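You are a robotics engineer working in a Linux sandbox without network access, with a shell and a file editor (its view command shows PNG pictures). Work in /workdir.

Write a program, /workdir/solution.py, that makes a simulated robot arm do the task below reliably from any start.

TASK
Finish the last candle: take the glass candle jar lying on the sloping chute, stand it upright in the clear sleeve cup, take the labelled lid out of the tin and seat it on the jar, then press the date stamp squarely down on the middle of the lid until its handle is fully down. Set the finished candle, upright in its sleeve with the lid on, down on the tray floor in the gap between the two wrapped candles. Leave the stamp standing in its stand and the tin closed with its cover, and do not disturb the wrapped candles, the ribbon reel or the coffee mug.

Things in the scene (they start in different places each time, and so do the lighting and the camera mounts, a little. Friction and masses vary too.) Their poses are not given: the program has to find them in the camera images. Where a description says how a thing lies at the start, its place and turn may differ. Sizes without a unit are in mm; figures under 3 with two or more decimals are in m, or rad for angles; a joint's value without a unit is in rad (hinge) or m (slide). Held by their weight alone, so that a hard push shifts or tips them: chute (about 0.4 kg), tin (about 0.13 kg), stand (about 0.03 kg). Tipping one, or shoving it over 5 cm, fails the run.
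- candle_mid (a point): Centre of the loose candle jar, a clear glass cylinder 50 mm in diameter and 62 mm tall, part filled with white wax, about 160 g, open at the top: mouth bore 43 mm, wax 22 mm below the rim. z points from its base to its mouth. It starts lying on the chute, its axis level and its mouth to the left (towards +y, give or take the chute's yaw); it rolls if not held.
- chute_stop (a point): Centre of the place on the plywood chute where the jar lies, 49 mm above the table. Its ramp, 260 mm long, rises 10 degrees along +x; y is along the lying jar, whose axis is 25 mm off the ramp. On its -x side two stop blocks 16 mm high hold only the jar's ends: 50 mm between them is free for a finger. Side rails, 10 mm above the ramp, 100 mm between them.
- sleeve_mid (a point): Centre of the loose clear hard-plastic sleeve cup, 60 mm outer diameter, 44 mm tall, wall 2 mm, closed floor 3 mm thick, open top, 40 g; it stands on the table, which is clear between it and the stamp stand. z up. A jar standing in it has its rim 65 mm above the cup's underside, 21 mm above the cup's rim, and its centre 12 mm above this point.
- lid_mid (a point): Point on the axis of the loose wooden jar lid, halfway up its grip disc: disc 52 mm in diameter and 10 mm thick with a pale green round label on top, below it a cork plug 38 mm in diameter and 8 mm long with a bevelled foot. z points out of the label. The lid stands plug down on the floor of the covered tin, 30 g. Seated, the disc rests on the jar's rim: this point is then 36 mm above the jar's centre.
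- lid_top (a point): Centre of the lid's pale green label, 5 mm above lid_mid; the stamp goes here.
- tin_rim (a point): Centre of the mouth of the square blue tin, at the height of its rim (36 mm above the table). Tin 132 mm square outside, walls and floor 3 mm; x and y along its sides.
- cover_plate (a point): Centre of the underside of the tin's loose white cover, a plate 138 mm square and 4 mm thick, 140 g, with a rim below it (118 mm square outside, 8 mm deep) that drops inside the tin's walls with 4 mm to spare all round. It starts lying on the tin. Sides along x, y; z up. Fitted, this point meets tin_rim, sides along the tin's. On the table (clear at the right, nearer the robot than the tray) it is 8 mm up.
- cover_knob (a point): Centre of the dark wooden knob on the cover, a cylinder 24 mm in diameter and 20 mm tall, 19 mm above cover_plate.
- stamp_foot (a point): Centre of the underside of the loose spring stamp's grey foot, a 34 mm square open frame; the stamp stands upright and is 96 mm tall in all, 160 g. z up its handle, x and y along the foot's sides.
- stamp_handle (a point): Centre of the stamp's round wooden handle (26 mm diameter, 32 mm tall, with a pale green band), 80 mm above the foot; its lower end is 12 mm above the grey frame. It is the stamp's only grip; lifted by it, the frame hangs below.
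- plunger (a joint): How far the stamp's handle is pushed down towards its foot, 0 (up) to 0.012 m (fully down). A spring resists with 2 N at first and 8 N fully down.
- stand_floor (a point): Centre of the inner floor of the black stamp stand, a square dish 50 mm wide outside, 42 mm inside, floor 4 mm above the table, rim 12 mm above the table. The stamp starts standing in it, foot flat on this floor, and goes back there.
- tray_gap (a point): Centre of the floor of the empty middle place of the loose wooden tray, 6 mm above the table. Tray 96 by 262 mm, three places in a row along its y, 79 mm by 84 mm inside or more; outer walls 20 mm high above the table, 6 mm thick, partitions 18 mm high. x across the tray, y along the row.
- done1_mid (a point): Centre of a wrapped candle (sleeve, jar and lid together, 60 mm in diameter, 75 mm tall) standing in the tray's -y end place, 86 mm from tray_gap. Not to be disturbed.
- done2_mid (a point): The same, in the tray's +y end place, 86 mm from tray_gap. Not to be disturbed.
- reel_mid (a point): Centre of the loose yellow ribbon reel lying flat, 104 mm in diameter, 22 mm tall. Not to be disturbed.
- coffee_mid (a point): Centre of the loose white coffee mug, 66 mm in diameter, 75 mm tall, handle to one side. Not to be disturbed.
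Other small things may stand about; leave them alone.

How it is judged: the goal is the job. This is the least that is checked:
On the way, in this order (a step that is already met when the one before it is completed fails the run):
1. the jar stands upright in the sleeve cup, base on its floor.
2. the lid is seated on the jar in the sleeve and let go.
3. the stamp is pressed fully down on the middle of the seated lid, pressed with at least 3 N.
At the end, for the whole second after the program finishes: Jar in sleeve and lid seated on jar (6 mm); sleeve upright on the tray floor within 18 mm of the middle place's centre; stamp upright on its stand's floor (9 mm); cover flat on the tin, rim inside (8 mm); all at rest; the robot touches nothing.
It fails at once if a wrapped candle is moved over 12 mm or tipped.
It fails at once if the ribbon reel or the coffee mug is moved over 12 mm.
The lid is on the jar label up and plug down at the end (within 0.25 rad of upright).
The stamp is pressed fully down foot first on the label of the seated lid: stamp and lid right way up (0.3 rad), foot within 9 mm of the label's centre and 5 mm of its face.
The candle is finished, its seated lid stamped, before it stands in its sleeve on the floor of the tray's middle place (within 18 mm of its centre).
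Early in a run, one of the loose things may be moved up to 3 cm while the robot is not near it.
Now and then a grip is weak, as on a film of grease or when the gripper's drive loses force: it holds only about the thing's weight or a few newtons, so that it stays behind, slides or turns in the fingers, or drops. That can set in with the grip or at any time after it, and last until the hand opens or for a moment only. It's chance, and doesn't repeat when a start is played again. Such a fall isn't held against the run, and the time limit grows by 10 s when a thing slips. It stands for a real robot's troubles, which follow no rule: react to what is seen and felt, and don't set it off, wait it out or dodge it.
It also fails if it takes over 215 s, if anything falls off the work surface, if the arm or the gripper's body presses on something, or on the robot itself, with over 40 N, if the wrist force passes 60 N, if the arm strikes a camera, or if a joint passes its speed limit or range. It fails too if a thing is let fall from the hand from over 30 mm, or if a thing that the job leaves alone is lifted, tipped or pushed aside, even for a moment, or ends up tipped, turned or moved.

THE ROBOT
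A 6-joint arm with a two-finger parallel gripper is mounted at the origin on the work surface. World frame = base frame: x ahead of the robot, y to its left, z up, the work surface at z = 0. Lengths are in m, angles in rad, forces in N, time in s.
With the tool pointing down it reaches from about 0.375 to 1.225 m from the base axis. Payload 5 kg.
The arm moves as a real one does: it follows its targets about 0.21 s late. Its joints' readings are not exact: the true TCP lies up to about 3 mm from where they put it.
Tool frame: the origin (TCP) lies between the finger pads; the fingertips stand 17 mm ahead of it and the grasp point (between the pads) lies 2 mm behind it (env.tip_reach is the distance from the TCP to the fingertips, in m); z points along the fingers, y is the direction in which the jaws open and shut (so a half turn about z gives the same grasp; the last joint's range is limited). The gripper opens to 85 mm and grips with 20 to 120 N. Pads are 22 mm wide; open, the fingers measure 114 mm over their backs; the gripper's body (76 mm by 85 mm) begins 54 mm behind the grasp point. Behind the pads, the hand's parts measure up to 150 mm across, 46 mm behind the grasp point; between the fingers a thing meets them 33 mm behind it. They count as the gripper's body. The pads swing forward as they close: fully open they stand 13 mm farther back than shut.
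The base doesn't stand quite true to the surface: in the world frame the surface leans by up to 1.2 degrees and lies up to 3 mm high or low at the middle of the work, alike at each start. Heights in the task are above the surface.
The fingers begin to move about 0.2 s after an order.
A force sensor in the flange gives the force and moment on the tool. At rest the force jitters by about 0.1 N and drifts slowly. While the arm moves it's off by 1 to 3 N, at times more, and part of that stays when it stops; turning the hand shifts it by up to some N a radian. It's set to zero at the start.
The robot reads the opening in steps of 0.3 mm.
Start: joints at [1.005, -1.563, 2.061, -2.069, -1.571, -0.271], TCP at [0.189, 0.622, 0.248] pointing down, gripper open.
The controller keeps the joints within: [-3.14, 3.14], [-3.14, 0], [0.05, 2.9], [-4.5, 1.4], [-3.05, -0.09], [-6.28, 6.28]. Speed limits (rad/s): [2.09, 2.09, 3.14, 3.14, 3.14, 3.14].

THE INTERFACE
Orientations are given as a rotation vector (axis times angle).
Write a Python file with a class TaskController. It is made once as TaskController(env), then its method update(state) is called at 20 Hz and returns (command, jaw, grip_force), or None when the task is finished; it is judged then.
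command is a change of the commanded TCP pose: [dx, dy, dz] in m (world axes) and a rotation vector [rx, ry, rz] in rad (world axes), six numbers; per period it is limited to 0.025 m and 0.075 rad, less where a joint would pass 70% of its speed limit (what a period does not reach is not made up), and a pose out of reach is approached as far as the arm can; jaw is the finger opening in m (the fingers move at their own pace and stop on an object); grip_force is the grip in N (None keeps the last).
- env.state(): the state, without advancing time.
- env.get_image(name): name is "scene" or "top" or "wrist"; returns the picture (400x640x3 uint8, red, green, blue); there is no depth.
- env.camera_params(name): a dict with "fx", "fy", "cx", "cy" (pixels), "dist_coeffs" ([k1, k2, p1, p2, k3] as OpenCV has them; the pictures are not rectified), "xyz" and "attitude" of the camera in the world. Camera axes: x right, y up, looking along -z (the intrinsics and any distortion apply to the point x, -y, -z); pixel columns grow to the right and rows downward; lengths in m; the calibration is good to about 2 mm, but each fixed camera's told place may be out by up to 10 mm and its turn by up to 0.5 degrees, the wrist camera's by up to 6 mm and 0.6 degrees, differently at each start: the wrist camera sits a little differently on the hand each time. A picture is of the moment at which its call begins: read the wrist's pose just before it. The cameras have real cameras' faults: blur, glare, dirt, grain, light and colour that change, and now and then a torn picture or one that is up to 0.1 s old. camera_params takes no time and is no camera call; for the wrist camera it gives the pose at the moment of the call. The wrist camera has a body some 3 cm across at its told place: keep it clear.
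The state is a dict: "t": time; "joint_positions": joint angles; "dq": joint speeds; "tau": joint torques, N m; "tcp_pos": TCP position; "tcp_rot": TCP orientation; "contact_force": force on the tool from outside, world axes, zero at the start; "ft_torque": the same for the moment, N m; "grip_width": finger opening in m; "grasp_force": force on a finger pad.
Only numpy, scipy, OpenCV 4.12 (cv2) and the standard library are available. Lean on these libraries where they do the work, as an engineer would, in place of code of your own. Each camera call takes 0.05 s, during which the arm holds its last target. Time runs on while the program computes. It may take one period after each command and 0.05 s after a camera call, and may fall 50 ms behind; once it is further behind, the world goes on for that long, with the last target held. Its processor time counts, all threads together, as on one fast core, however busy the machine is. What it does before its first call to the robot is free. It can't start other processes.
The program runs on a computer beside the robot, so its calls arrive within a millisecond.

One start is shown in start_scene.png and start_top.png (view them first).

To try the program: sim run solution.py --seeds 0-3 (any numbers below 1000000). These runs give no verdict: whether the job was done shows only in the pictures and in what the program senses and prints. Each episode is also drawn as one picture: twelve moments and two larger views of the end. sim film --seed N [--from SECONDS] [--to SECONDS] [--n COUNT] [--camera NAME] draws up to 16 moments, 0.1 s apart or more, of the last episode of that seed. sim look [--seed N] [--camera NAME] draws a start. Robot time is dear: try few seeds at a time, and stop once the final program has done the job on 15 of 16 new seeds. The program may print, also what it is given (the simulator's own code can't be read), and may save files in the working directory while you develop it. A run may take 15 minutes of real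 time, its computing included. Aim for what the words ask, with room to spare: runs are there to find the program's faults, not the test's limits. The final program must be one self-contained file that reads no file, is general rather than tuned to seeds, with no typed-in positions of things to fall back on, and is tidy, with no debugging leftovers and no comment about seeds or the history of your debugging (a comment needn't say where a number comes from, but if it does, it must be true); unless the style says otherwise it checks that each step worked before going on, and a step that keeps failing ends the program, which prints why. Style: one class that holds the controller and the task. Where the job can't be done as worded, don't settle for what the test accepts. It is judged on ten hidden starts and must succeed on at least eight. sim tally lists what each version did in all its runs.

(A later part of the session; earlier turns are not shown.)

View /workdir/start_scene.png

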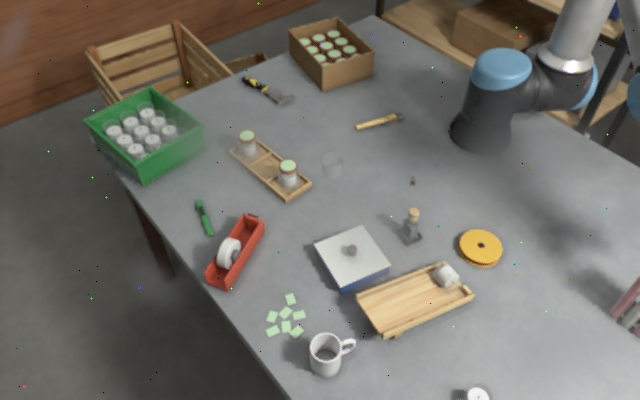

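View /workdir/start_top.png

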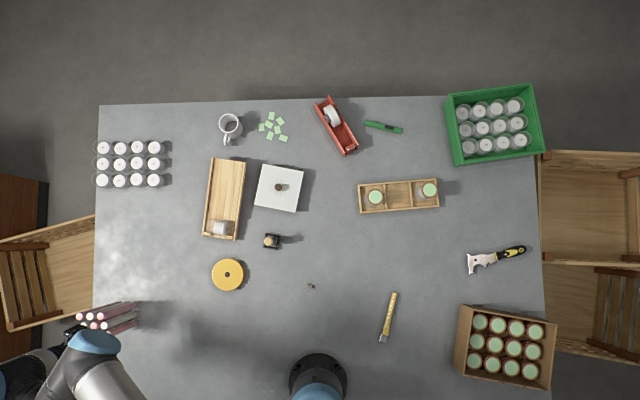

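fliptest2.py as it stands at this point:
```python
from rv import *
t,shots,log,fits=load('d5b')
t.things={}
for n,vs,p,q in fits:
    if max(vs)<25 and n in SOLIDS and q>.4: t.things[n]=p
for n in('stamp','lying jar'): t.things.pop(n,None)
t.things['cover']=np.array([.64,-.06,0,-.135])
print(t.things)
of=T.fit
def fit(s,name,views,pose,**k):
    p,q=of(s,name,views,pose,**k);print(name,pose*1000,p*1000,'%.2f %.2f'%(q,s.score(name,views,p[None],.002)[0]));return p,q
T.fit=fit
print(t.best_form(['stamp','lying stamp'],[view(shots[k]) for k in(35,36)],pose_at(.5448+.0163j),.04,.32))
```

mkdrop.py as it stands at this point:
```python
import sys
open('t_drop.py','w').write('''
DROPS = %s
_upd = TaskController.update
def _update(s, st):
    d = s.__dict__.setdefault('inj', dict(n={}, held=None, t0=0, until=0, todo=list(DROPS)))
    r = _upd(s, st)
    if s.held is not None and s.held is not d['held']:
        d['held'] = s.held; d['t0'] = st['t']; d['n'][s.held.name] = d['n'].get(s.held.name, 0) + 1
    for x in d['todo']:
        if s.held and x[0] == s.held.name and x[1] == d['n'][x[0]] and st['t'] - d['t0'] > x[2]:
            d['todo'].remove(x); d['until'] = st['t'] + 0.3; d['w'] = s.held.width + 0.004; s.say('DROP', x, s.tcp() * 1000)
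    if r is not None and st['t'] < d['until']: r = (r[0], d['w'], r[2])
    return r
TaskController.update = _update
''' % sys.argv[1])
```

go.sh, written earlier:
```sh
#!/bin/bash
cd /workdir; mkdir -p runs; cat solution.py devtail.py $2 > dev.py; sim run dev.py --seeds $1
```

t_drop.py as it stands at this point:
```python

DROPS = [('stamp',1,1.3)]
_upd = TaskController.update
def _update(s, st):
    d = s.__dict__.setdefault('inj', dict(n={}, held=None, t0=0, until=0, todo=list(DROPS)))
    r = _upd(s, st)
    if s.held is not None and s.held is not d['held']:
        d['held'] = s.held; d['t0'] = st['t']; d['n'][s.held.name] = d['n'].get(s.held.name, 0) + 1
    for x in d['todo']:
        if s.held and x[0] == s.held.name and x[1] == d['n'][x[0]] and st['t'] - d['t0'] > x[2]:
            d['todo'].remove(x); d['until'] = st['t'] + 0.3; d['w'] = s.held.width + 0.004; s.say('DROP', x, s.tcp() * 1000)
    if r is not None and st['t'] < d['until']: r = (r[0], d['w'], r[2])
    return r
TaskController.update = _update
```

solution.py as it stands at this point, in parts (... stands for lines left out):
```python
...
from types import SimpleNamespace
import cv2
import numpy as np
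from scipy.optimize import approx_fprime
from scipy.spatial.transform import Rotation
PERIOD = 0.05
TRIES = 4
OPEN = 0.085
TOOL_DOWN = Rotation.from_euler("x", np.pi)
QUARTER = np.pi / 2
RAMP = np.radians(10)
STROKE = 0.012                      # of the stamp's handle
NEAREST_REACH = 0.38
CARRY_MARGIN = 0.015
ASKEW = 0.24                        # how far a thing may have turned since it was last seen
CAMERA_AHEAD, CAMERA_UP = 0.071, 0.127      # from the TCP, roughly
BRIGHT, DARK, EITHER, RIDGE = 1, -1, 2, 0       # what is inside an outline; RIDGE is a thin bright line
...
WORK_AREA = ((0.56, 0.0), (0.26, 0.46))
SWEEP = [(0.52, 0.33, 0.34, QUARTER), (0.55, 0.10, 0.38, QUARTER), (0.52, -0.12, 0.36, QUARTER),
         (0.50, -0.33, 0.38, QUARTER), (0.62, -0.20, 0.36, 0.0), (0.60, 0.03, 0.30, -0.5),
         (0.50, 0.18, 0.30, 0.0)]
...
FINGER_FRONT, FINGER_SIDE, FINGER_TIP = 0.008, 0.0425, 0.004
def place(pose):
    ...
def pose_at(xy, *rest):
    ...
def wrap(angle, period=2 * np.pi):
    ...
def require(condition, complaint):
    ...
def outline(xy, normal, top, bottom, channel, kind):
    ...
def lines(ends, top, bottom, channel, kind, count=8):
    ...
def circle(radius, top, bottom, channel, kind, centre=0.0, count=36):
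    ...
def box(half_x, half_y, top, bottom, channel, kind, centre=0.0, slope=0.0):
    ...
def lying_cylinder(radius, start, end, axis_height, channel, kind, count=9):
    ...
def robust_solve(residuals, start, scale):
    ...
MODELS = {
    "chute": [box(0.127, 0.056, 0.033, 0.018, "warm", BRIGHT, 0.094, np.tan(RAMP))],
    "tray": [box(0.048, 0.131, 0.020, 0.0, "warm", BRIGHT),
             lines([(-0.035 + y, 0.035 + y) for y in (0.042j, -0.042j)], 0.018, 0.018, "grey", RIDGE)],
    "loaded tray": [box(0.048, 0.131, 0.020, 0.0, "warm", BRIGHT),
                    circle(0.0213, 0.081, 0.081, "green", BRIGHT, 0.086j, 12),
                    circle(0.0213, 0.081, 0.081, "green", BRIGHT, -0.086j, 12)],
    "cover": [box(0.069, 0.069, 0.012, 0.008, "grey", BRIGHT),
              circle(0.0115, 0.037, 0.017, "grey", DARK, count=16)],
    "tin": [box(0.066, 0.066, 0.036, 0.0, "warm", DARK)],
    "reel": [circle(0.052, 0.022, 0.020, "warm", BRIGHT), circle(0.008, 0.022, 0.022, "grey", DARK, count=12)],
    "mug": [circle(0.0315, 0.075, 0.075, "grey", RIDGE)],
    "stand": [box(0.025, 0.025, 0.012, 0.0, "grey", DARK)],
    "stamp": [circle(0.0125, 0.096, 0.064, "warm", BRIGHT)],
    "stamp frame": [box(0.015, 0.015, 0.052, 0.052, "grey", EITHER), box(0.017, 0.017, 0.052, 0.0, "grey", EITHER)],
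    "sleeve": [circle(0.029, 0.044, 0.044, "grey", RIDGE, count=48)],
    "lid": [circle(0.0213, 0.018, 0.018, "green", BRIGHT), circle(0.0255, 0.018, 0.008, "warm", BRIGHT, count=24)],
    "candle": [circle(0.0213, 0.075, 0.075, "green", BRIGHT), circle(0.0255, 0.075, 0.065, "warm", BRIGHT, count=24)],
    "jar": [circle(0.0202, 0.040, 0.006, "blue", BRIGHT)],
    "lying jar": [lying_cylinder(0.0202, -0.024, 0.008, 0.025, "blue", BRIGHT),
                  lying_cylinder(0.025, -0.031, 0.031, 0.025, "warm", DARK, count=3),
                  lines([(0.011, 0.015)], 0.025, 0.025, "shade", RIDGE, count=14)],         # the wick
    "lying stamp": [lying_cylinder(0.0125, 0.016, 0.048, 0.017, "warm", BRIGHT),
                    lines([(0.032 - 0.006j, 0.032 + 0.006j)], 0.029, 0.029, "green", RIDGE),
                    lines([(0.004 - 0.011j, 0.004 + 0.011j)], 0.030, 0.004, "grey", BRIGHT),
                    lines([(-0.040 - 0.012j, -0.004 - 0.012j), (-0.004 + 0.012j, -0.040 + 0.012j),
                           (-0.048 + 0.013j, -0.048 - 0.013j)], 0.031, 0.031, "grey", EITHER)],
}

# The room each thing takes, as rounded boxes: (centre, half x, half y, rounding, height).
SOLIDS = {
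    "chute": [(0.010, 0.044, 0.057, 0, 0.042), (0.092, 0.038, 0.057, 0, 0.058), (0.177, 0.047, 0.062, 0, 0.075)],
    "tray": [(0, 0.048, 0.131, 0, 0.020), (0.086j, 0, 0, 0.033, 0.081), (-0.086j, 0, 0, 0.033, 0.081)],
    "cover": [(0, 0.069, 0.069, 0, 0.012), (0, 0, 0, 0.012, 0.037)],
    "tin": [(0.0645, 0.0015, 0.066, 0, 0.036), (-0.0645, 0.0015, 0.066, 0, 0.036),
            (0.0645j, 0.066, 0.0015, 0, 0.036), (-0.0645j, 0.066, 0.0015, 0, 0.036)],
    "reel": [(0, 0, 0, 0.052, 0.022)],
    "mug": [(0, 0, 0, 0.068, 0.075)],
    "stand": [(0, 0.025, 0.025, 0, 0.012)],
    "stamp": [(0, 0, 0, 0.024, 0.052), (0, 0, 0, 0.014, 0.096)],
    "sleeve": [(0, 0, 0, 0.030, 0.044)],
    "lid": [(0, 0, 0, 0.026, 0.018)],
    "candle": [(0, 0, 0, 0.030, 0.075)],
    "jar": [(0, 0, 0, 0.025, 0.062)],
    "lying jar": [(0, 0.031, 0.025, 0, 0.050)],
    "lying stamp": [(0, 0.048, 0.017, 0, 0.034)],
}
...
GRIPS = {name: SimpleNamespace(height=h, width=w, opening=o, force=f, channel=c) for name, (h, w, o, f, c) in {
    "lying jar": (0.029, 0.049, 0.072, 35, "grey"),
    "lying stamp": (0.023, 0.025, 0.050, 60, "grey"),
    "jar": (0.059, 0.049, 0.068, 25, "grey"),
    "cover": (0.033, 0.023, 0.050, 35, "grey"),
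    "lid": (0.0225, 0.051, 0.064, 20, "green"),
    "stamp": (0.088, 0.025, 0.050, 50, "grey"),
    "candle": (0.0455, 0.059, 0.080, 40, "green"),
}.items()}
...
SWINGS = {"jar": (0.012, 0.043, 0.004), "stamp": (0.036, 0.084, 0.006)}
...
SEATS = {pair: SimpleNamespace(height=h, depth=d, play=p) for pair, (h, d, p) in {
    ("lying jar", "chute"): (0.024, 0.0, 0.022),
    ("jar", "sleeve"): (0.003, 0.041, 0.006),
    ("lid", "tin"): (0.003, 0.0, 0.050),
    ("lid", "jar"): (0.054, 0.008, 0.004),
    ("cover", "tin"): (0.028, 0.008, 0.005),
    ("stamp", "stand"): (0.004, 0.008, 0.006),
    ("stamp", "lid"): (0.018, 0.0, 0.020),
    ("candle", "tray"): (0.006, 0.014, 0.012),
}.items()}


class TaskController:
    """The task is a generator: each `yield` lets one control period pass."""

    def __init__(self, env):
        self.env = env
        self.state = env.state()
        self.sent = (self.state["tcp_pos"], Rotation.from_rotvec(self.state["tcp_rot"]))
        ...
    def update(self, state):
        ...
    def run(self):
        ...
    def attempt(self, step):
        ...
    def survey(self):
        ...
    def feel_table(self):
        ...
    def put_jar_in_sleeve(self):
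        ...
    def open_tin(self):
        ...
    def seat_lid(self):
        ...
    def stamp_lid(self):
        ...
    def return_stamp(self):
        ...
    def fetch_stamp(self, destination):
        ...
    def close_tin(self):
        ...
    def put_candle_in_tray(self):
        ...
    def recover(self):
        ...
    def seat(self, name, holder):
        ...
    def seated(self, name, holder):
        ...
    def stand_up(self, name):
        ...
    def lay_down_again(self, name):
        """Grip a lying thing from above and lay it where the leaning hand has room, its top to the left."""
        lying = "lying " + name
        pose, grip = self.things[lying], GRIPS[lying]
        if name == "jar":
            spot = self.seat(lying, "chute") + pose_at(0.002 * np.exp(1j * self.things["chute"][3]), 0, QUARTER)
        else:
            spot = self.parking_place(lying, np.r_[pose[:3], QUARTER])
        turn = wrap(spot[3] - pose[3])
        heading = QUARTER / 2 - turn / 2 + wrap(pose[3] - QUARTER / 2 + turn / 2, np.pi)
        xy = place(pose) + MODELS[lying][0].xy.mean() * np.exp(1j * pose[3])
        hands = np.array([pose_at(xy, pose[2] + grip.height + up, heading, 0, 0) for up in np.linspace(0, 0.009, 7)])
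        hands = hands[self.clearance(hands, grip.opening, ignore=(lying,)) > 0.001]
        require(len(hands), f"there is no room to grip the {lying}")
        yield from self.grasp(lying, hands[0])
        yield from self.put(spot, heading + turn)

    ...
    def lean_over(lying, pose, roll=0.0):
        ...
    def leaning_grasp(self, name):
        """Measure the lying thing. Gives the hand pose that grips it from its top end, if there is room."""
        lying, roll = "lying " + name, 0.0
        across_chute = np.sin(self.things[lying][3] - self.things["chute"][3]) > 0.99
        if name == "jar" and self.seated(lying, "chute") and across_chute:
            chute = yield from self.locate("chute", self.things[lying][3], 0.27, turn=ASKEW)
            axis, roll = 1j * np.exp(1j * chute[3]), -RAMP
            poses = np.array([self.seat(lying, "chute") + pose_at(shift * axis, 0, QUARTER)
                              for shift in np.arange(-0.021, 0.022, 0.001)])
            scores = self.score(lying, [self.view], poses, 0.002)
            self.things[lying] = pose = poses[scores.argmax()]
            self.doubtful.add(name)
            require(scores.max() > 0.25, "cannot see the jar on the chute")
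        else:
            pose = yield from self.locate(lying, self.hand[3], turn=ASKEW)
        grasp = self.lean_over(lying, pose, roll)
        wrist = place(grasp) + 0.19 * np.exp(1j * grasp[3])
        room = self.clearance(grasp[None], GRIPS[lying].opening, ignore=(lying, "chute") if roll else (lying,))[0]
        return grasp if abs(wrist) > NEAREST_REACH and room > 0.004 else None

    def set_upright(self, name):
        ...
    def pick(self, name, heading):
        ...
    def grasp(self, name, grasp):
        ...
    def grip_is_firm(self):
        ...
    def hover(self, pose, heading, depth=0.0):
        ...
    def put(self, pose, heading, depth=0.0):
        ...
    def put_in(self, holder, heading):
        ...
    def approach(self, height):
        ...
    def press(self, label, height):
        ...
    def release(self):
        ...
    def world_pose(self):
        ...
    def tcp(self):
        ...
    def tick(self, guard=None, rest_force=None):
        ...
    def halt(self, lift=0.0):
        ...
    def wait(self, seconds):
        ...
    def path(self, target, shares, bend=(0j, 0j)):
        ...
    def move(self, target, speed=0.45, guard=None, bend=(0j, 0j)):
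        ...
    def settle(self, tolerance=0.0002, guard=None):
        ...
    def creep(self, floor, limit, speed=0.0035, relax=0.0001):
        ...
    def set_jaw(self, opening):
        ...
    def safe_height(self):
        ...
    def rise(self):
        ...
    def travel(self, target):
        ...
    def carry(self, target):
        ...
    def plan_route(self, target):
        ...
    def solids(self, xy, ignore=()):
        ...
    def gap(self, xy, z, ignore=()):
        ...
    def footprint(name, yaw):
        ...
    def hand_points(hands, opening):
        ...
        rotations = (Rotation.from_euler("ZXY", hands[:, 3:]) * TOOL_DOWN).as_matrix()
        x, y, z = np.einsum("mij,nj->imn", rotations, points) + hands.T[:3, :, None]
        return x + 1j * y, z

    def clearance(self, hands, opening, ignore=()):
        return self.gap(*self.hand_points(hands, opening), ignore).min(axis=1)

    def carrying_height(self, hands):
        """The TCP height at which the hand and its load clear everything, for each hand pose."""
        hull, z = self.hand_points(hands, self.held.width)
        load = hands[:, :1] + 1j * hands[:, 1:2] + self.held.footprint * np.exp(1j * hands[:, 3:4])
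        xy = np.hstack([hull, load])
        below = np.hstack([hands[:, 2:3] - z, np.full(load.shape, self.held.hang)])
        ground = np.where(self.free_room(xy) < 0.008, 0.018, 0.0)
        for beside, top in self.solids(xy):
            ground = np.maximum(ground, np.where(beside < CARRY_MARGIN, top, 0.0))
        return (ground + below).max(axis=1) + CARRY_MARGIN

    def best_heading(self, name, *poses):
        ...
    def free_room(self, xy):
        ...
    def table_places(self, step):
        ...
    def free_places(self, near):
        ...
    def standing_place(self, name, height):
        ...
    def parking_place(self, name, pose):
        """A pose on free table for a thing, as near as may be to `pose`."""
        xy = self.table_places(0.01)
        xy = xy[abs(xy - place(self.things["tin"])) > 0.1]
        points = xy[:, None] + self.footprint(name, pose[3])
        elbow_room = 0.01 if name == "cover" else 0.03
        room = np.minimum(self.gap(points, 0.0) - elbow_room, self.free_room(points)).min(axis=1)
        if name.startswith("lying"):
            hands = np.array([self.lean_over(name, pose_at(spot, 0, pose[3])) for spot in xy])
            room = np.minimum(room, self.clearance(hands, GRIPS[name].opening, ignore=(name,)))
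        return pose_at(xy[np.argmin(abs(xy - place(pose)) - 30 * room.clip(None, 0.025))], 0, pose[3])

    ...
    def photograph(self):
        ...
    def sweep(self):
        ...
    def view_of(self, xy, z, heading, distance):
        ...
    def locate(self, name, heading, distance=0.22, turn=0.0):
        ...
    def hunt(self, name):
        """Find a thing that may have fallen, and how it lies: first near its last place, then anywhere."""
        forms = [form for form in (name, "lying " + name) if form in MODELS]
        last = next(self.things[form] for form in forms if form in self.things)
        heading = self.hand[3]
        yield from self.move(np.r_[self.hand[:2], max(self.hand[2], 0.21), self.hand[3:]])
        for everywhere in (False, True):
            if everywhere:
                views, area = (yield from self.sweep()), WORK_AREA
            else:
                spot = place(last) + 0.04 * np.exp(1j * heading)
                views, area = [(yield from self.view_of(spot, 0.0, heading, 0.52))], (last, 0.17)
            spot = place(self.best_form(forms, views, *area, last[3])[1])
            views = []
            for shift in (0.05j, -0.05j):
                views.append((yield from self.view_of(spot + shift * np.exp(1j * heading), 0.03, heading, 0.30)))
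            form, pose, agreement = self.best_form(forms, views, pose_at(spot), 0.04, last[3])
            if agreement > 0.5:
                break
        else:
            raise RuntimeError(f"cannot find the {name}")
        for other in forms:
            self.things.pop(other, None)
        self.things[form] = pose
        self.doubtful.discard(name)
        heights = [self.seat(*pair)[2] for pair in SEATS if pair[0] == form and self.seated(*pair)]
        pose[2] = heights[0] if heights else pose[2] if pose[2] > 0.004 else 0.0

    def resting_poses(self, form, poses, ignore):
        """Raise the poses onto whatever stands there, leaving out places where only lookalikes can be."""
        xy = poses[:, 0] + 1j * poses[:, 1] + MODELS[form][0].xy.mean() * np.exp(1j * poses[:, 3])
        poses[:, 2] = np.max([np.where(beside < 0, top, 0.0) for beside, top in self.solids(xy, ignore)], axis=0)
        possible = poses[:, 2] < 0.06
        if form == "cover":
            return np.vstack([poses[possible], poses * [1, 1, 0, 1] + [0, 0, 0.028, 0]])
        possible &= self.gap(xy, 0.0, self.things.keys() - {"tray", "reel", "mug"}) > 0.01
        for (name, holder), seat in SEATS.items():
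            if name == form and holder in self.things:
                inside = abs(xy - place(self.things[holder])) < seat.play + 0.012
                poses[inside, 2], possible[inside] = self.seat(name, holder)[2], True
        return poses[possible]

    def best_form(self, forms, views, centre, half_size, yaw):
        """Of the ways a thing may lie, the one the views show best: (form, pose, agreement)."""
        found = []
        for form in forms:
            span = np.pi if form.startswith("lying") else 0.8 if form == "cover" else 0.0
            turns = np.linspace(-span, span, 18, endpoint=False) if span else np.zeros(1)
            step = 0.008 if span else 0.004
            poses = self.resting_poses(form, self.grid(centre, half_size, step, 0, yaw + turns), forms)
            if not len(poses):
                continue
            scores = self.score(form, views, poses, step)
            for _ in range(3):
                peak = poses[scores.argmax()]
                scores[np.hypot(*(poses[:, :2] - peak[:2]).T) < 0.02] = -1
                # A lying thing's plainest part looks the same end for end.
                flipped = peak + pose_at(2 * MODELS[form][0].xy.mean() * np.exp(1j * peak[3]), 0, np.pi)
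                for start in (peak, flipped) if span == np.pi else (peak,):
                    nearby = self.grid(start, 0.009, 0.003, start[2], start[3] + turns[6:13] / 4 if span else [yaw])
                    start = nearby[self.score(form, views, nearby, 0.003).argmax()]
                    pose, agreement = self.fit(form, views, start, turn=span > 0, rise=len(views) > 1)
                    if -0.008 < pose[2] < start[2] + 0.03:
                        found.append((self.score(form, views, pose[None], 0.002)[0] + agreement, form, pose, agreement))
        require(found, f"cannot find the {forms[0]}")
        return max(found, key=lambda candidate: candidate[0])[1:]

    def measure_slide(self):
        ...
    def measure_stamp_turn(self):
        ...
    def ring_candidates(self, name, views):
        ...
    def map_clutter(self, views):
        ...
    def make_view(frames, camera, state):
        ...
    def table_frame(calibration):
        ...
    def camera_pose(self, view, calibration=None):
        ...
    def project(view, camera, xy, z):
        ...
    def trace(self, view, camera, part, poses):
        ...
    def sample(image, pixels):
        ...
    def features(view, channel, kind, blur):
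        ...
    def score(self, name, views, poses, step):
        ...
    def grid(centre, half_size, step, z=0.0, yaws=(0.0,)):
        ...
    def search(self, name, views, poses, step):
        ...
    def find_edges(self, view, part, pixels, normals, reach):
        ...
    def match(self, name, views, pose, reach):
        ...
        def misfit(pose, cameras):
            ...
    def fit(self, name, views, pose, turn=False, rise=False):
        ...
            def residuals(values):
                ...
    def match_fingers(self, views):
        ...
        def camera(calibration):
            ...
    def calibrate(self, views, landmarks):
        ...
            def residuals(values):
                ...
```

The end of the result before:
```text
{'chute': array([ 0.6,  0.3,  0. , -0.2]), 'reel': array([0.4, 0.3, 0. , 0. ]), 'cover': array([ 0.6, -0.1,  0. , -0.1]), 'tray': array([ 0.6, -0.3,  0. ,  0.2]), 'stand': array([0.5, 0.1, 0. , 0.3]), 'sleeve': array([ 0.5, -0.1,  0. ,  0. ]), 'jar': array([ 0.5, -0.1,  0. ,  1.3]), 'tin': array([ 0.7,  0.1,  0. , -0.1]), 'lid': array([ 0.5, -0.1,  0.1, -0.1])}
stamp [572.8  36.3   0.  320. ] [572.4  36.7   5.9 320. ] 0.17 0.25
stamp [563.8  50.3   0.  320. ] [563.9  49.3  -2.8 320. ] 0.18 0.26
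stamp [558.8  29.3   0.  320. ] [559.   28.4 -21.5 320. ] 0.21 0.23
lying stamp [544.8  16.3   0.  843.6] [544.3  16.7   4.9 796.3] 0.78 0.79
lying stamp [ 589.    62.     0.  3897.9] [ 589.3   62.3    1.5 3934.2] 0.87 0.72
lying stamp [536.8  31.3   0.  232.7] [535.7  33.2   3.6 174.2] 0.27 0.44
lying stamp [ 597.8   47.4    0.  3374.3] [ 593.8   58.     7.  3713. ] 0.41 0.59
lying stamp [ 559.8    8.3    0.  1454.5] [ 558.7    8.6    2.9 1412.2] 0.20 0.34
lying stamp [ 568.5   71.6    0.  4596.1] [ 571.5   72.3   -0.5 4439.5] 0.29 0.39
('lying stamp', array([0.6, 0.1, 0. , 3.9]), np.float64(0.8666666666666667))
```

```bash
cd /workdir && python3 - <<'E'
s=open('solution.py').read()
def rep(a,b,n=1):
    global s
    assert s.count(a)==n,(a,s.count(a))
    s=s.replace(a,b)
rep('''# The room each thing takes''','''
def landmark(name, poses):
    """Where the plainest part of a thing is, for one pose or for rows of poses."""
    return poses[..., 0] + 1j * poses[..., 1] + MODELS[name][0].xy.mean() * np.exp(1j * poses[..., 3])


# The room each thing takes''')
# keep the helper with the other functions
blk=s[s.index('\ndef landmark'):s.index('# The room each thing takes')]
s=s.replace(blk,'')
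s=s.replace('\nclass TaskController:',blk+'class TaskController:')
rep('''        xy = place(pose) + MODELS[lying][0].xy.mean() * np.exp(1j * pose[3])
        hands = np.array([pose_at(xy, pose[2] + grip.height + up, heading, 0, 0) for up in np.linspace(0, 0.009, 7)])
''','''        xy = landmark(lying, pose)
        hands = np.array([pose_at(xy, pose[2] + grip.height + up, heading, 0, 0) for up in np.linspace(0, 0.009, 7)])
''')
rep('''        xy = poses[:, 0] + 1j * poses[:, 1] + MODELS[form][0].xy.mean() * np.exp(1j * poses[:, 3])
''','''        xy = landmark(form, poses)
''')
rep('''                flipped = peak + pose_at(2 * MODELS[form][0].xy.mean() * np.exp(1j * peak[3]), 0, np.pi)
''','''                flipped = peak + pose_at(2 * (landmark(form, peak) - place(peak)), 0, np.pi)
''')
rep('''            spot = place(self.best_form(forms, views, *area, last[3])[1])
''','''            spot = landmark(*self.best_form(forms, views, *area, last[3])[:2])
''')
rep('''                        found.append((self.score(form, views, pose[None], 0.002)[0] + agreement, form, pose, agreement))
''','''                        merit = 2 * self.score(form, views, pose[None], 0.002)[0] + agreement
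                        found.append((merit, form, pose, agreement))
''')
rep('''        wrist = place(grasp) + 0.19 * np.exp(1j * grasp[3])
        room = self.clearance(grasp[None], GRIPS[lying].opening, ignore=(lying, "chute") if roll else (lying,))[0]
        return grasp if abs(wrist) > NEAREST_REACH and room > 0.004 else None
''','''        room = self.leaning_room(lying, grasp[None], ignore=(lying, "chute") if roll else (lying,))[0]
        return grasp if room > 0.004 else None
''')
rep('''            room = np.minimum(room, self.clearance(hands, GRIPS[name].opening, ignore=(name,)))
''','''            room = np.minimum(room, self.leaning_room(name, hands, ignore=(name,)))
''')
rep('''    def carrying_height(self''','''    def leaning_room(self, name, hands, ignore):
        """The leaning hand's clearance from other things, or its wrist's from the inner limit of reach."""
        wrists = hands[:, 0] + 1j * hands[:, 1] + 0.19 * np.exp(1j * hands[:, 3])
        return np.minimum(self.clearance(hands, GRIPS[name].opening, ignore), abs(wrists) - NEAREST_REACH)

    def carrying_height(self''')
open('solution.py','w').write(s)
E
sed -n 135,200p solution.py; python3 fliptest2.py | tail -1; python3 mkdrop.py "[('stamp',1,1.2)]"; sed -i "s/st\['t'\] + 0.3; d\['w'\] = s.held.width + 0.004/st['t'] + 0.35; d['w'] = s.held.width + 0.005/" t_drop.py; ./go.sh 5 t_drop.py 2>&1 | tail -38
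```

```text
SOLIDS = {
    "chute": [(0.010, 0.044, 0.057, 0, 0.042), (0.092, 0.038, 0.057, 0, 0.058), (0.177, 0.047, 0.062, 0, 0.075)],
    "tray": [(0, 0.048, 0.131, 0, 0.020), (0.086j, 0, 0, 0.033, 0.081), (-0.086j, 0, 0, 0.033, 0.081)],
    "cover": [(0, 0.069, 0.069, 0, 0.012), (0, 0, 0, 0.012, 0.037)],
    "tin": [(0.0645, 0.0015, 0.066, 0, 0.036), (-0.0645, 0.0015, 0.066, 0, 0.036),
            (0.0645j, 0.066, 0.0015, 0, 0.036), (-0.0645j, 0.066, 0.0015, 0, 0.036)],
    "reel": [(0, 0, 0, 0.052, 0.022)],
    "mug": [(0, 0, 0, 0.068, 0.075)],
    "stand": [(0, 0.025, 0.025, 0, 0.012)],
    "stamp": [(0, 0, 0, 0.024, 0.052), (0, 0, 0, 0.014, 0.096)],
    "sleeve": [(0, 0, 0, 0.030, 0.044)],
    "lid": [(0, 0, 0, 0.026, 0.018)],
    "candle": [(0, 0, 0, 0.030, 0.075)],
    "jar": [(0, 0, 0, 0.025, 0.062)],
    "lying jar": [(0, 0.031, 0.025, 0, 0.050)],
    "lying stamp": [(0, 0.048, 0.017, 0, 0.034)],
}

# How each thing is gripped: height of the TCP above its underside, its width, the jaw opening,
# the force, and the picture channel in which to watch it for sliding.
GRIPS = {name: SimpleNamespace(height=h, width=w, opening=o, force=f, channel=c) for name, (h, w, o, f, c) in {
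    "lying jar": (0.029, 0.049, 0.072, 35, "grey"),
    "lying stamp": (0.023, 0.025, 0.050, 60, "grey"),
    "jar": (0.059, 0.049, 0.068, 25, "grey"),
    "cover": (0.033, 0.023, 0.050, 35, "grey"),
    "lid": (0.0225, 0.051, 0.064, 20, "green"),
    "stamp": (0.088, 0.025, 0.050, 50, "grey"),
    "candle": (0.0455, 0.059, 0.080, 40, "green"),
}.items()}

# Gripping a lying thing to stand it up: how far the grip is beyond its middle, from its base, and above its axis.
SWINGS = {"jar": (0.012, 0.043, 0.004), "stamp": (0.036, 0.084, 0.006)}

# Where one thing rests in or on another: its height above the other's underside, the depth
# of the opening it goes into, and how far off centre it can be there.
SEATS = {pair: SimpleNamespace(height=h, depth=d, play=p) for pair, (h, d, p) in {
    ("lying jar", "chute"): (0.024, 0.0, 0.022),
    ("jar", "sleeve"): (0.003, 0.041, 0.006),
    ("lid", "tin"): (0.003, 0.0, 0.050),
    ("lid", "jar"): (0.054, 0.008, 0.004),
    ("cover", "tin"): (0.028, 0.008, 0.005),
    ("stamp", "stand"): (0.004, 0.008, 0.006),
    ("stamp", "lid"): (0.018, 0.0, 0.020),
    ("candle", "tray"): (0.006, 0.014, 0.012),
}.items()}


def landmark(name, poses):
    """Where the plainest part of a thing is, for one pose or for rows of poses."""
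    return poses[..., 0] + 1j * poses[..., 1] + MODELS[name][0].xy.mean() * np.exp(1j * poses[..., 3])


class TaskController:
    """The task is a generator: each `yield` lets one control period pass."""

    def __init__(self, env):
        self.env = env
        self.state = env.state()
        self.sent = (self.state["tcp_pos"], Rotation.from_rotvec(self.state["tcp_rot"]))
        self.hand = np.r_[self.sent[0], (self.sent[1] * TOOL_DOWN).as_euler("ZXY")]
        self.jaw, self.grip_force = OPEN, 40
        self.calibration = np.zeros(9)      # camera turn (3) and shift (3), table tilt (2) and height
        self.things = {}                    # name -> pose
        self.doubtful = set()               # things that may not be where they are believed to be
        self.clutter = self.view = None
        self.held = None
('lying stamp', array([0.5, 0. , 0. , 0.8]), np.float64(0.7828947368421053))
    82.1 DROP ('stamp', 1, 1.2) [487.1  44.9 177.8]
    83 s, stamp lid: the stamp slipped out of the fingers
    85.5 HUNT v25 lying stamp [  406.8   -74.3     0.  -2852.8] 0.86
    88.7 HUNT v26 lying stamp [ 407.3  -74.6   -0.9 3428.3] 0.89
    90.2 fit lid v28 [ 472.7 -112.3   57.  -138.9] 1.00 [-0.  0.  0.  0.]
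    91.6 fit lying stamp v29 [ 407.6  -74.7    0.  3427.8] 0.84 [ 0.2 -0.1  0.  -0.5]
    97.4 grip 23.8 59 N [376.9 -83.7  23.  286.2   0.    0. ]
    97.8 route lying stamp bottom 90 [0.+0.j 0.+0.j] 0.02 s
    102.6 SLIDE lying stamp 0.0
    104.2 creep lying stamp True above floor 4.3
    106.2 fit lying stamp v32 [ 401.1 -298.9    0.  1586.4] 0.64 [ 1.1  1.1  0.  15.6]
    113.8 grip 23.8 60 N [ 400.5 -262.9   23.  1586.4    0.   785.4]
    114.2 route lying stamp bottom 33 [-0.+0.j -0.+0.j] 0.01 s
    120.6 creep lying stamp True above floor 60.2
    123.4 fit stand v34 [487.4  71.1   0.  311.7] 0.64 [-2.1 -2.7  0.  -8.4]
    125.3 fit stamp v35 [ 404.4 -201.2    0.  1713.1] 0.92 [ 0.3 -2.1  0.   0. ]
    128.8 grip 24.4 50 N [ 404.4 -201.2   88.  1701.7    0.     0. ]
    129.0 route stamp bottom 90 [-0.+0.j -0.+0.j] 0.02 s
    133.3 creep stamp True above floor 4.9
    137.4 creep stamp True above floor 2.6
    138.7 route stamp bottom 90 [-0.+0.j -0.+0.j] 0.02 s
    145.0 creep stamp True above floor 3.7
    147.3 fit stamp v39 [489.7  73.8   4.  311.7] 0.97 [ 0.2 -0.1  0.   0. ]
    148.9 fit tin v40 [ 656.2  115.1    0.  -139.2] 1.00 [ 0.1  0.   0.  -0.3]
    150.5 fit cover v41 [ 619.7  -80.3    0.  -135.9] 1.00 [-0.3 -0.3  0.  -0.6]
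    153.3 grip 22.6 35 N [ 619.7  -80.3   33.  1832.6    0.     0. ]
    153.7 route cover bottom 51 [-0.+0.j -0.+0.j] 0.01 s
    159.4 creep cover True above floor 4.0
    162.0 fit cover v44 [ 656.1  115.    28.  -139.2] 1.00 [-0.1 -0.2  0.   0. ]
    164.2 fit tray v45 [ 553.8 -325.7    0.   160.4] 0.84 [ 0.   0.2  0.  -0.1]
    165.9 fit lid v46 [ 472.5 -112.5   57.  -138.9] 1.00 [-0.2 -0.1  0.   0. ]
    168.5 grip 59.1 39 N [ 472.5 -112.5   45.5 1832.6    0.     0. ]
    169.0 route candle bottom 36 [ -7.-2.j -14.-5.j] 0.04 s
    175.6 creep candle True above floor 4.6
    178.0 fit candle v49 [ 555.1 -325.5    6.  -240.2] 0.88 [1.4 0.2 0.  0. ]
    Finished after 178 s.
seed 5 drawn, picture: /workdir/pics/film_44_5.png
1 run
```

```bash
cd /workdir && awk 'length>120{print FNR}' solution.py; md5sum solution.py; sim run solution.py --seeds 100-103
```

```text
da1201070961fffc21bf815c60a52e6f  solution.py
seed 100: ran (137.01 s, 1.96 s of it while the program computed)
  peaks (forces smoothed over 0.04 s; joint_speed as a share of its limit): {'wrist_N': 25.69, 'joint_speed': 0.5}
  printed:
    43 s: the grip on the jar is weak, gripping again
    Finished after 136 s.
seed 101: ran (136.94 s, 2.24 s of it while the program computed)
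  peaks (forces smoothed over 0.04 s; joint_speed as a share of its limit): {'wrist_N': 27.22, 'joint_speed': 0.5}
  printed:
    Finished after 136 s.
seed 102: ran (135.91 s, 2.56 s of it while the program computed)
  peaks (forces smoothed over 0.04 s; joint_speed as a share of its limit): {'wrist_N': 29.2, 'joint_speed': 0.67}
  printed:
    Finished after 135 s.
seed 103: ran (138.85 s, 3.25 s of it while the program computed)
  peaks (forces smoothed over 0.04 s; joint_speed as a share of its limit): {'wrist_N': 26.99, 'joint_speed': 0.63}
  printed:
    71 s: the grip on the lid is weak, gripping again
    77 s, seat lid: unexpected contact
    Finished after 138 s.
seed 100 drawn, picture: /workdir/pics/film_48_100.png
seed 101 drawn, picture: /workdir/pics/film_48_101.png
seed 102 drawn, picture: /workdir/pics/film_48_102.png
seed 103 drawn, picture: /workdir/pics/film_48_103.png
4 run
```

View /workdir/pics/film_48_100.png

View /workdir/pics/film_48_101.png

View /workdir/pics/film_48_102.png

View /workdir/pics/film_48_103.png

```bash
cd /workdir && sim film --seed 103 --from 74.5 --to 82 --n 16 --camera wrist; sim tally | tail -8
```

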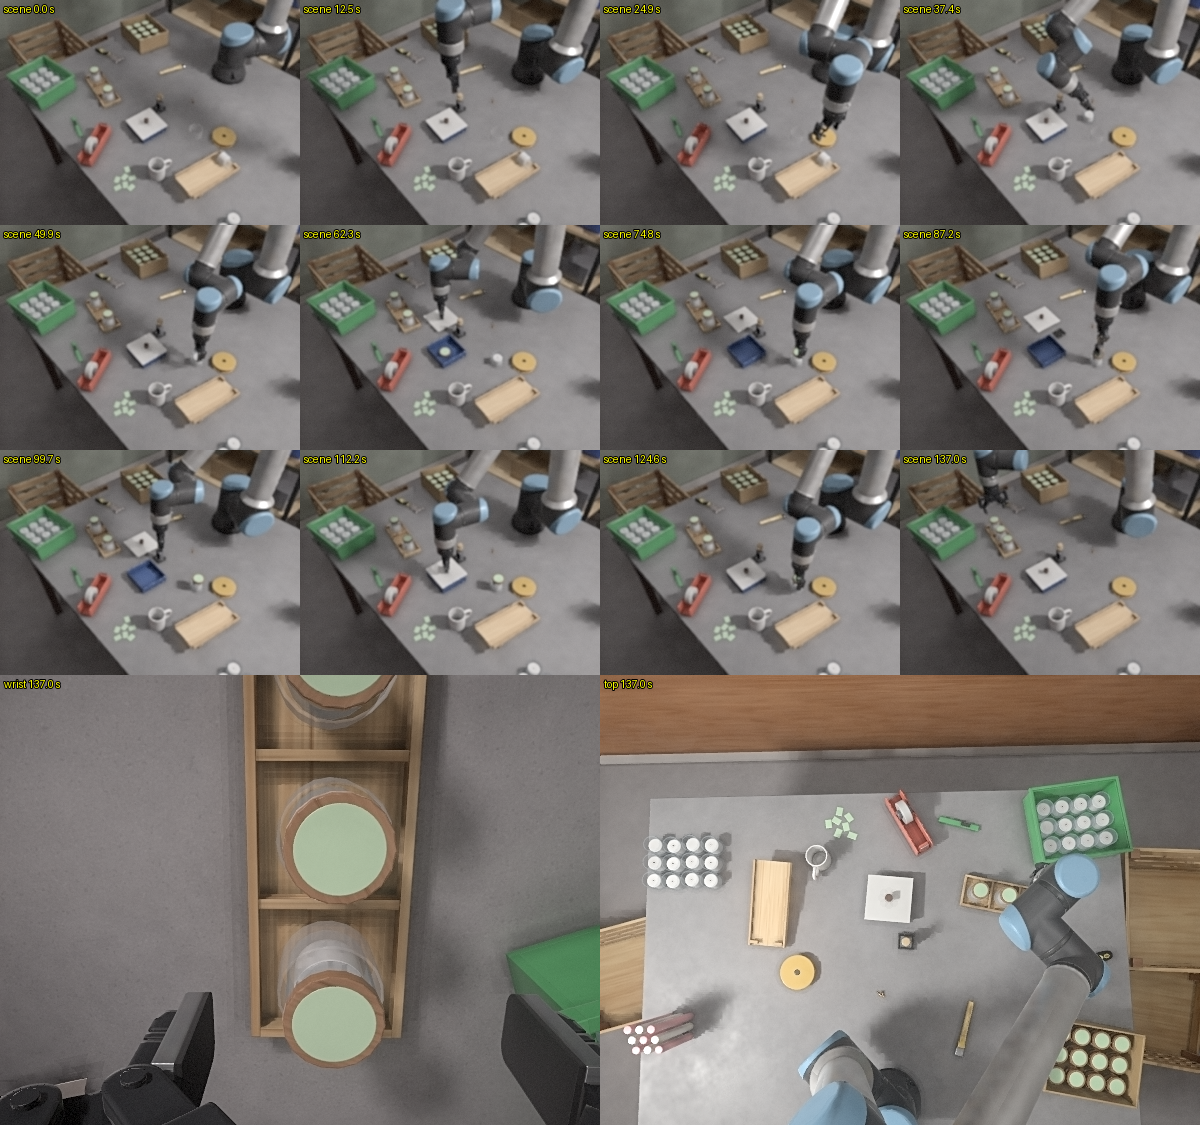

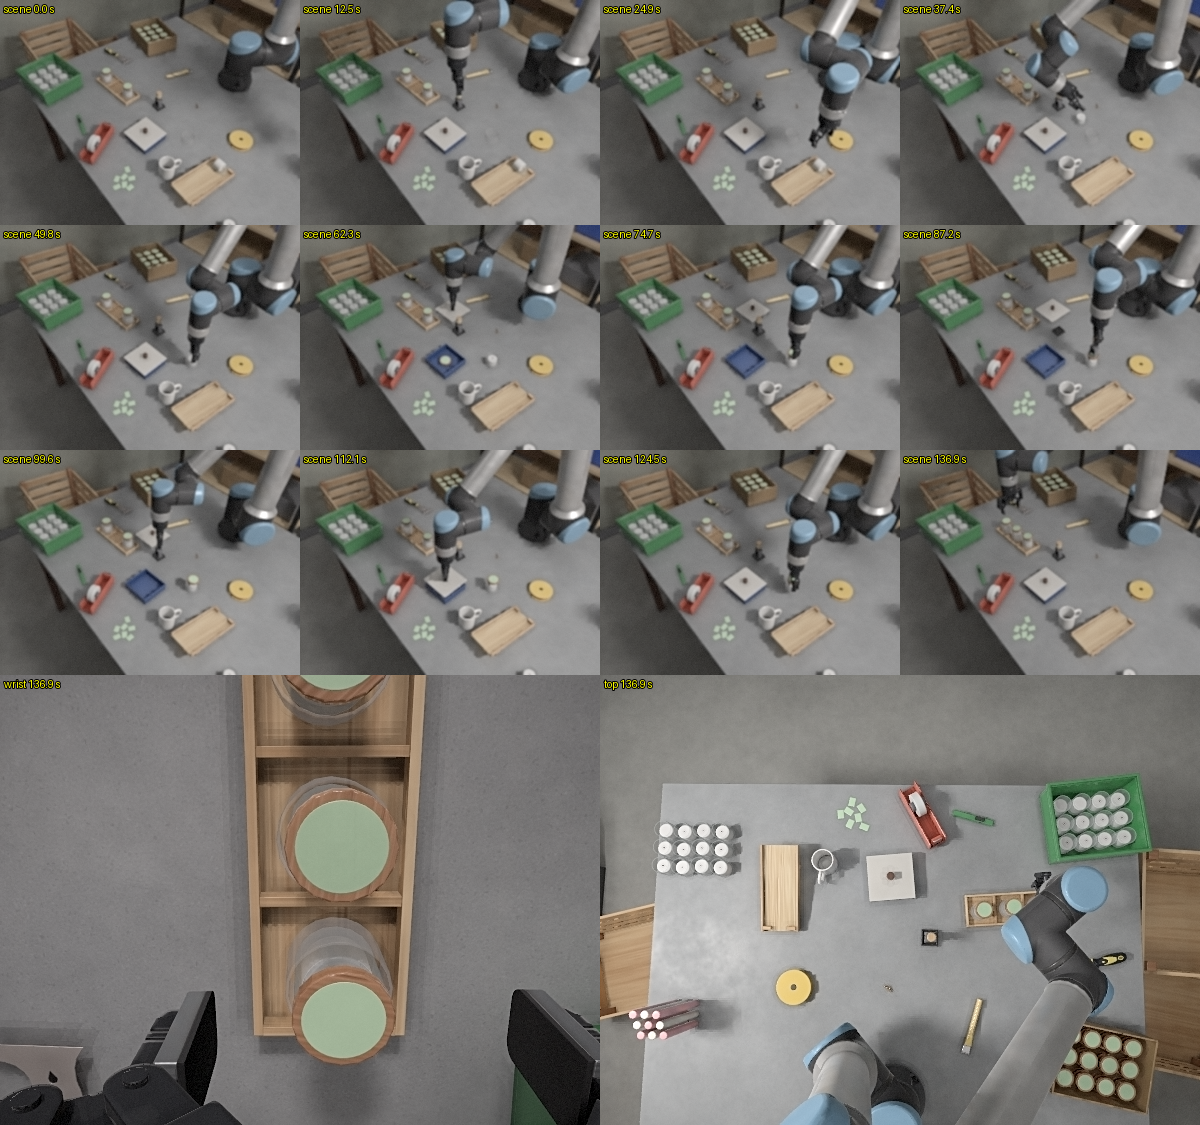

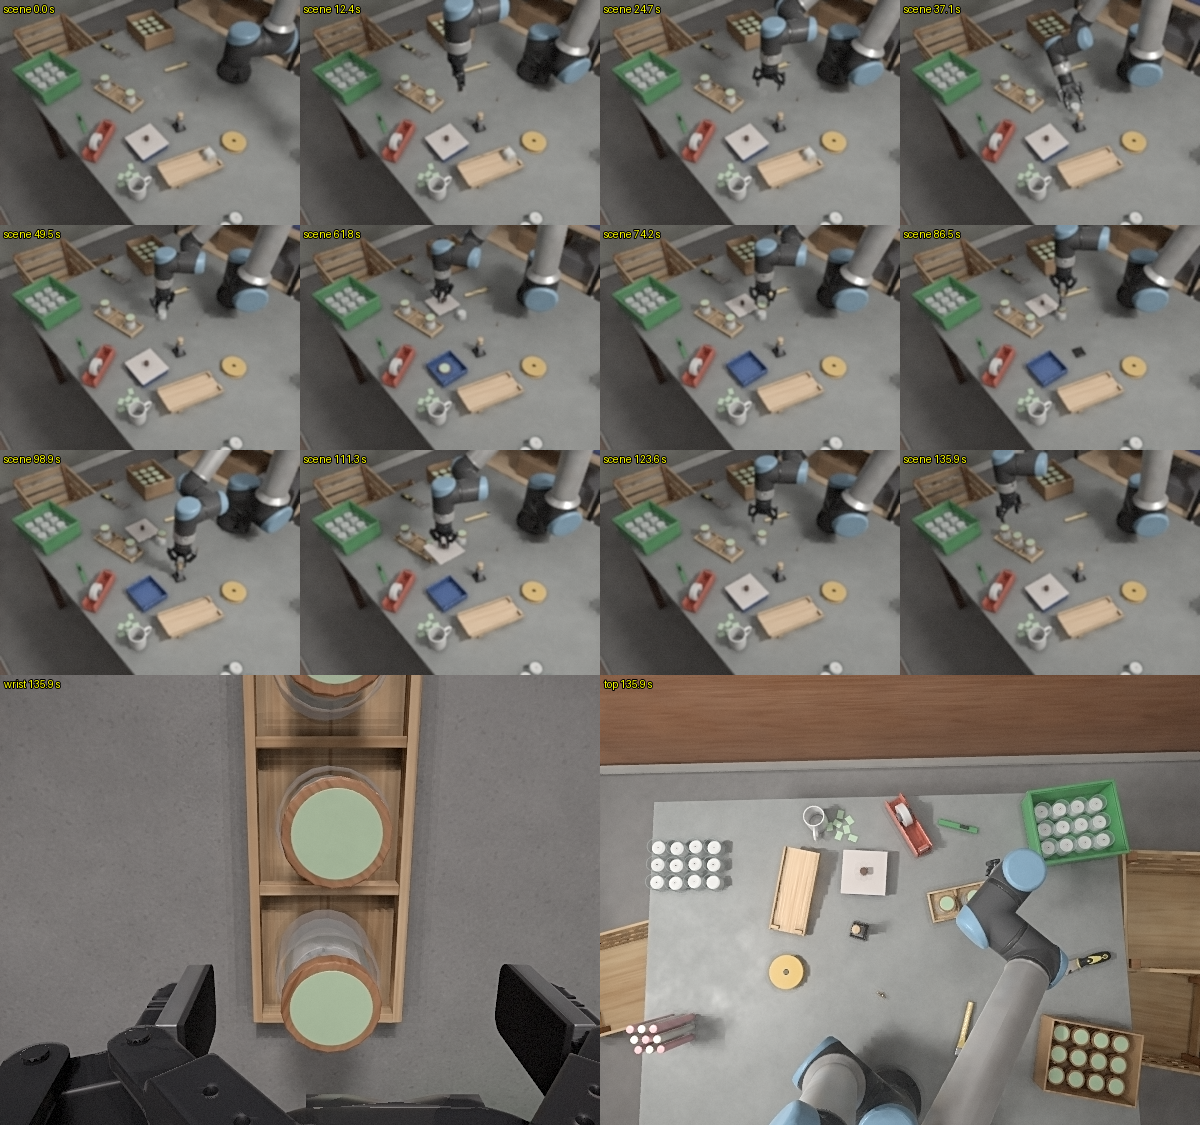

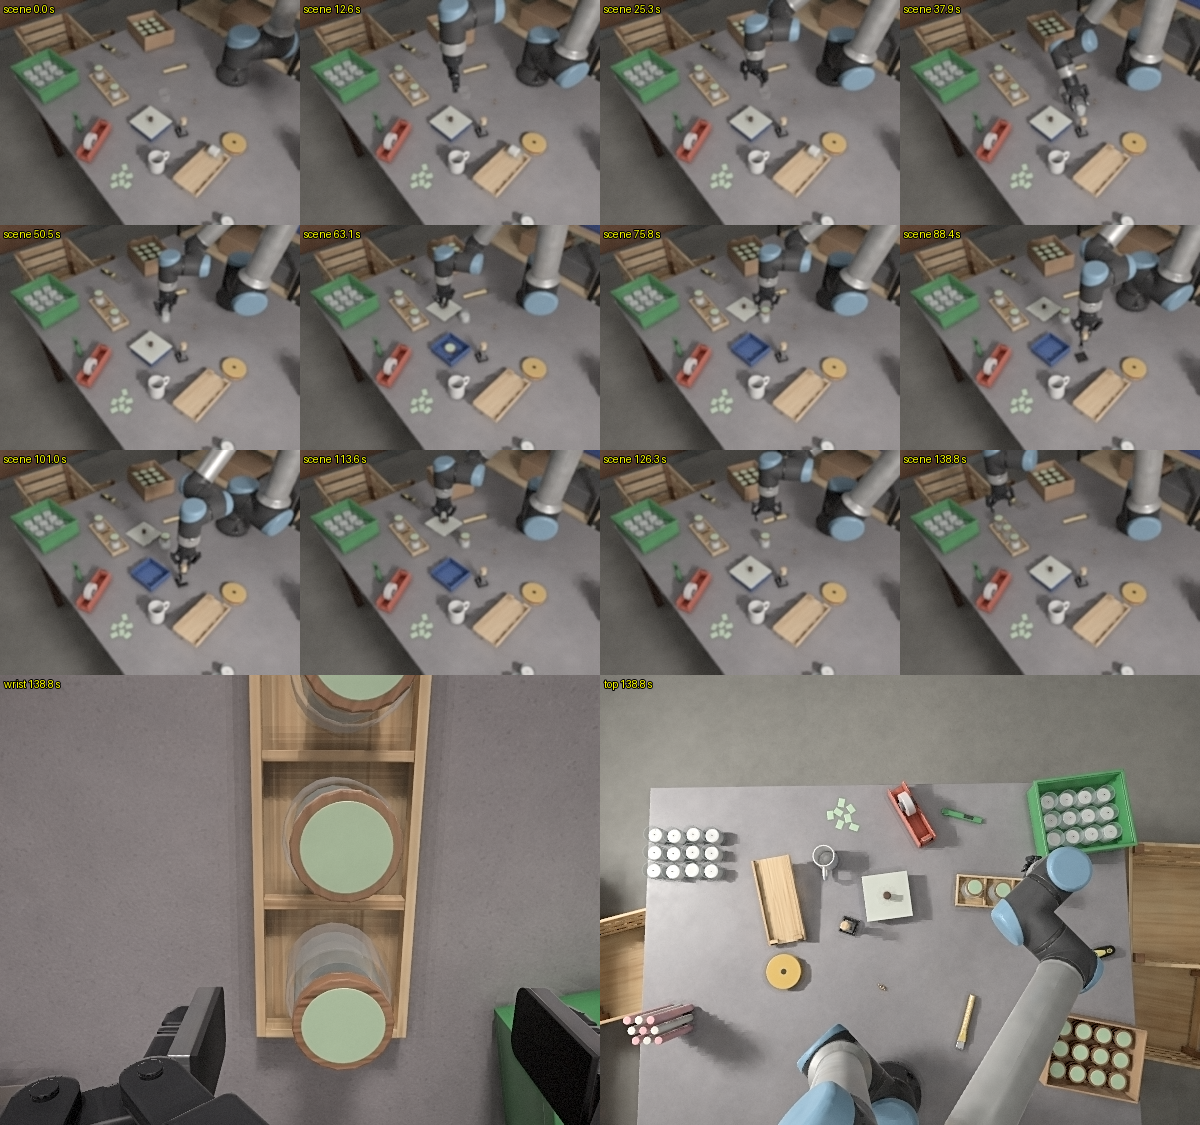

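```text
picture: /workdir/pics/part_3_103.png
version 14, dev.py: 2 runs, on seeds 13-14; peak wrist force 58 N, highest fall 55 mm, largest shift of a thing to be left alone 7 mm
version 15, dev.py: 2 runs, on seeds 13-14; peak wrist force 26 N, highest fall 32 mm, largest shift of a thing to be left alone 10 mm
version 16, dev.py: 1 runs, on seeds 5; peak wrist force 19 N, highest fall 6 mm, largest shift of a thing to be left alone 0 mm
version 17, dev.py: 1 runs, on seeds 5; peak wrist force 19 N, highest fall 4 mm, largest shift of a thing to be left alone 0 mm
version 18, dev.py: 1 runs, on seeds 5; peak wrist force 20 N, highest fall 4 mm, largest shift of a thing to be left alone 0 mm
version 19, dev.py: 1 runs, on seeds 5; peak wrist force 18 N, highest fall 25 mm, largest shift of a thing to be left alone 0 mm
version 20, dev.py: 1 runs, on seeds 5; peak wrist force 19 N, highest fall 61 mm, largest shift of a thing to be left alone 0 mm
version 21, solution.py as it stands: 4 runs, on seeds 100-103; peak wrist force 29 N, highest fall 0 mm, largest shift of a thing to be left alone 0 mm
```

View /workdir/pics/part_3_103.png

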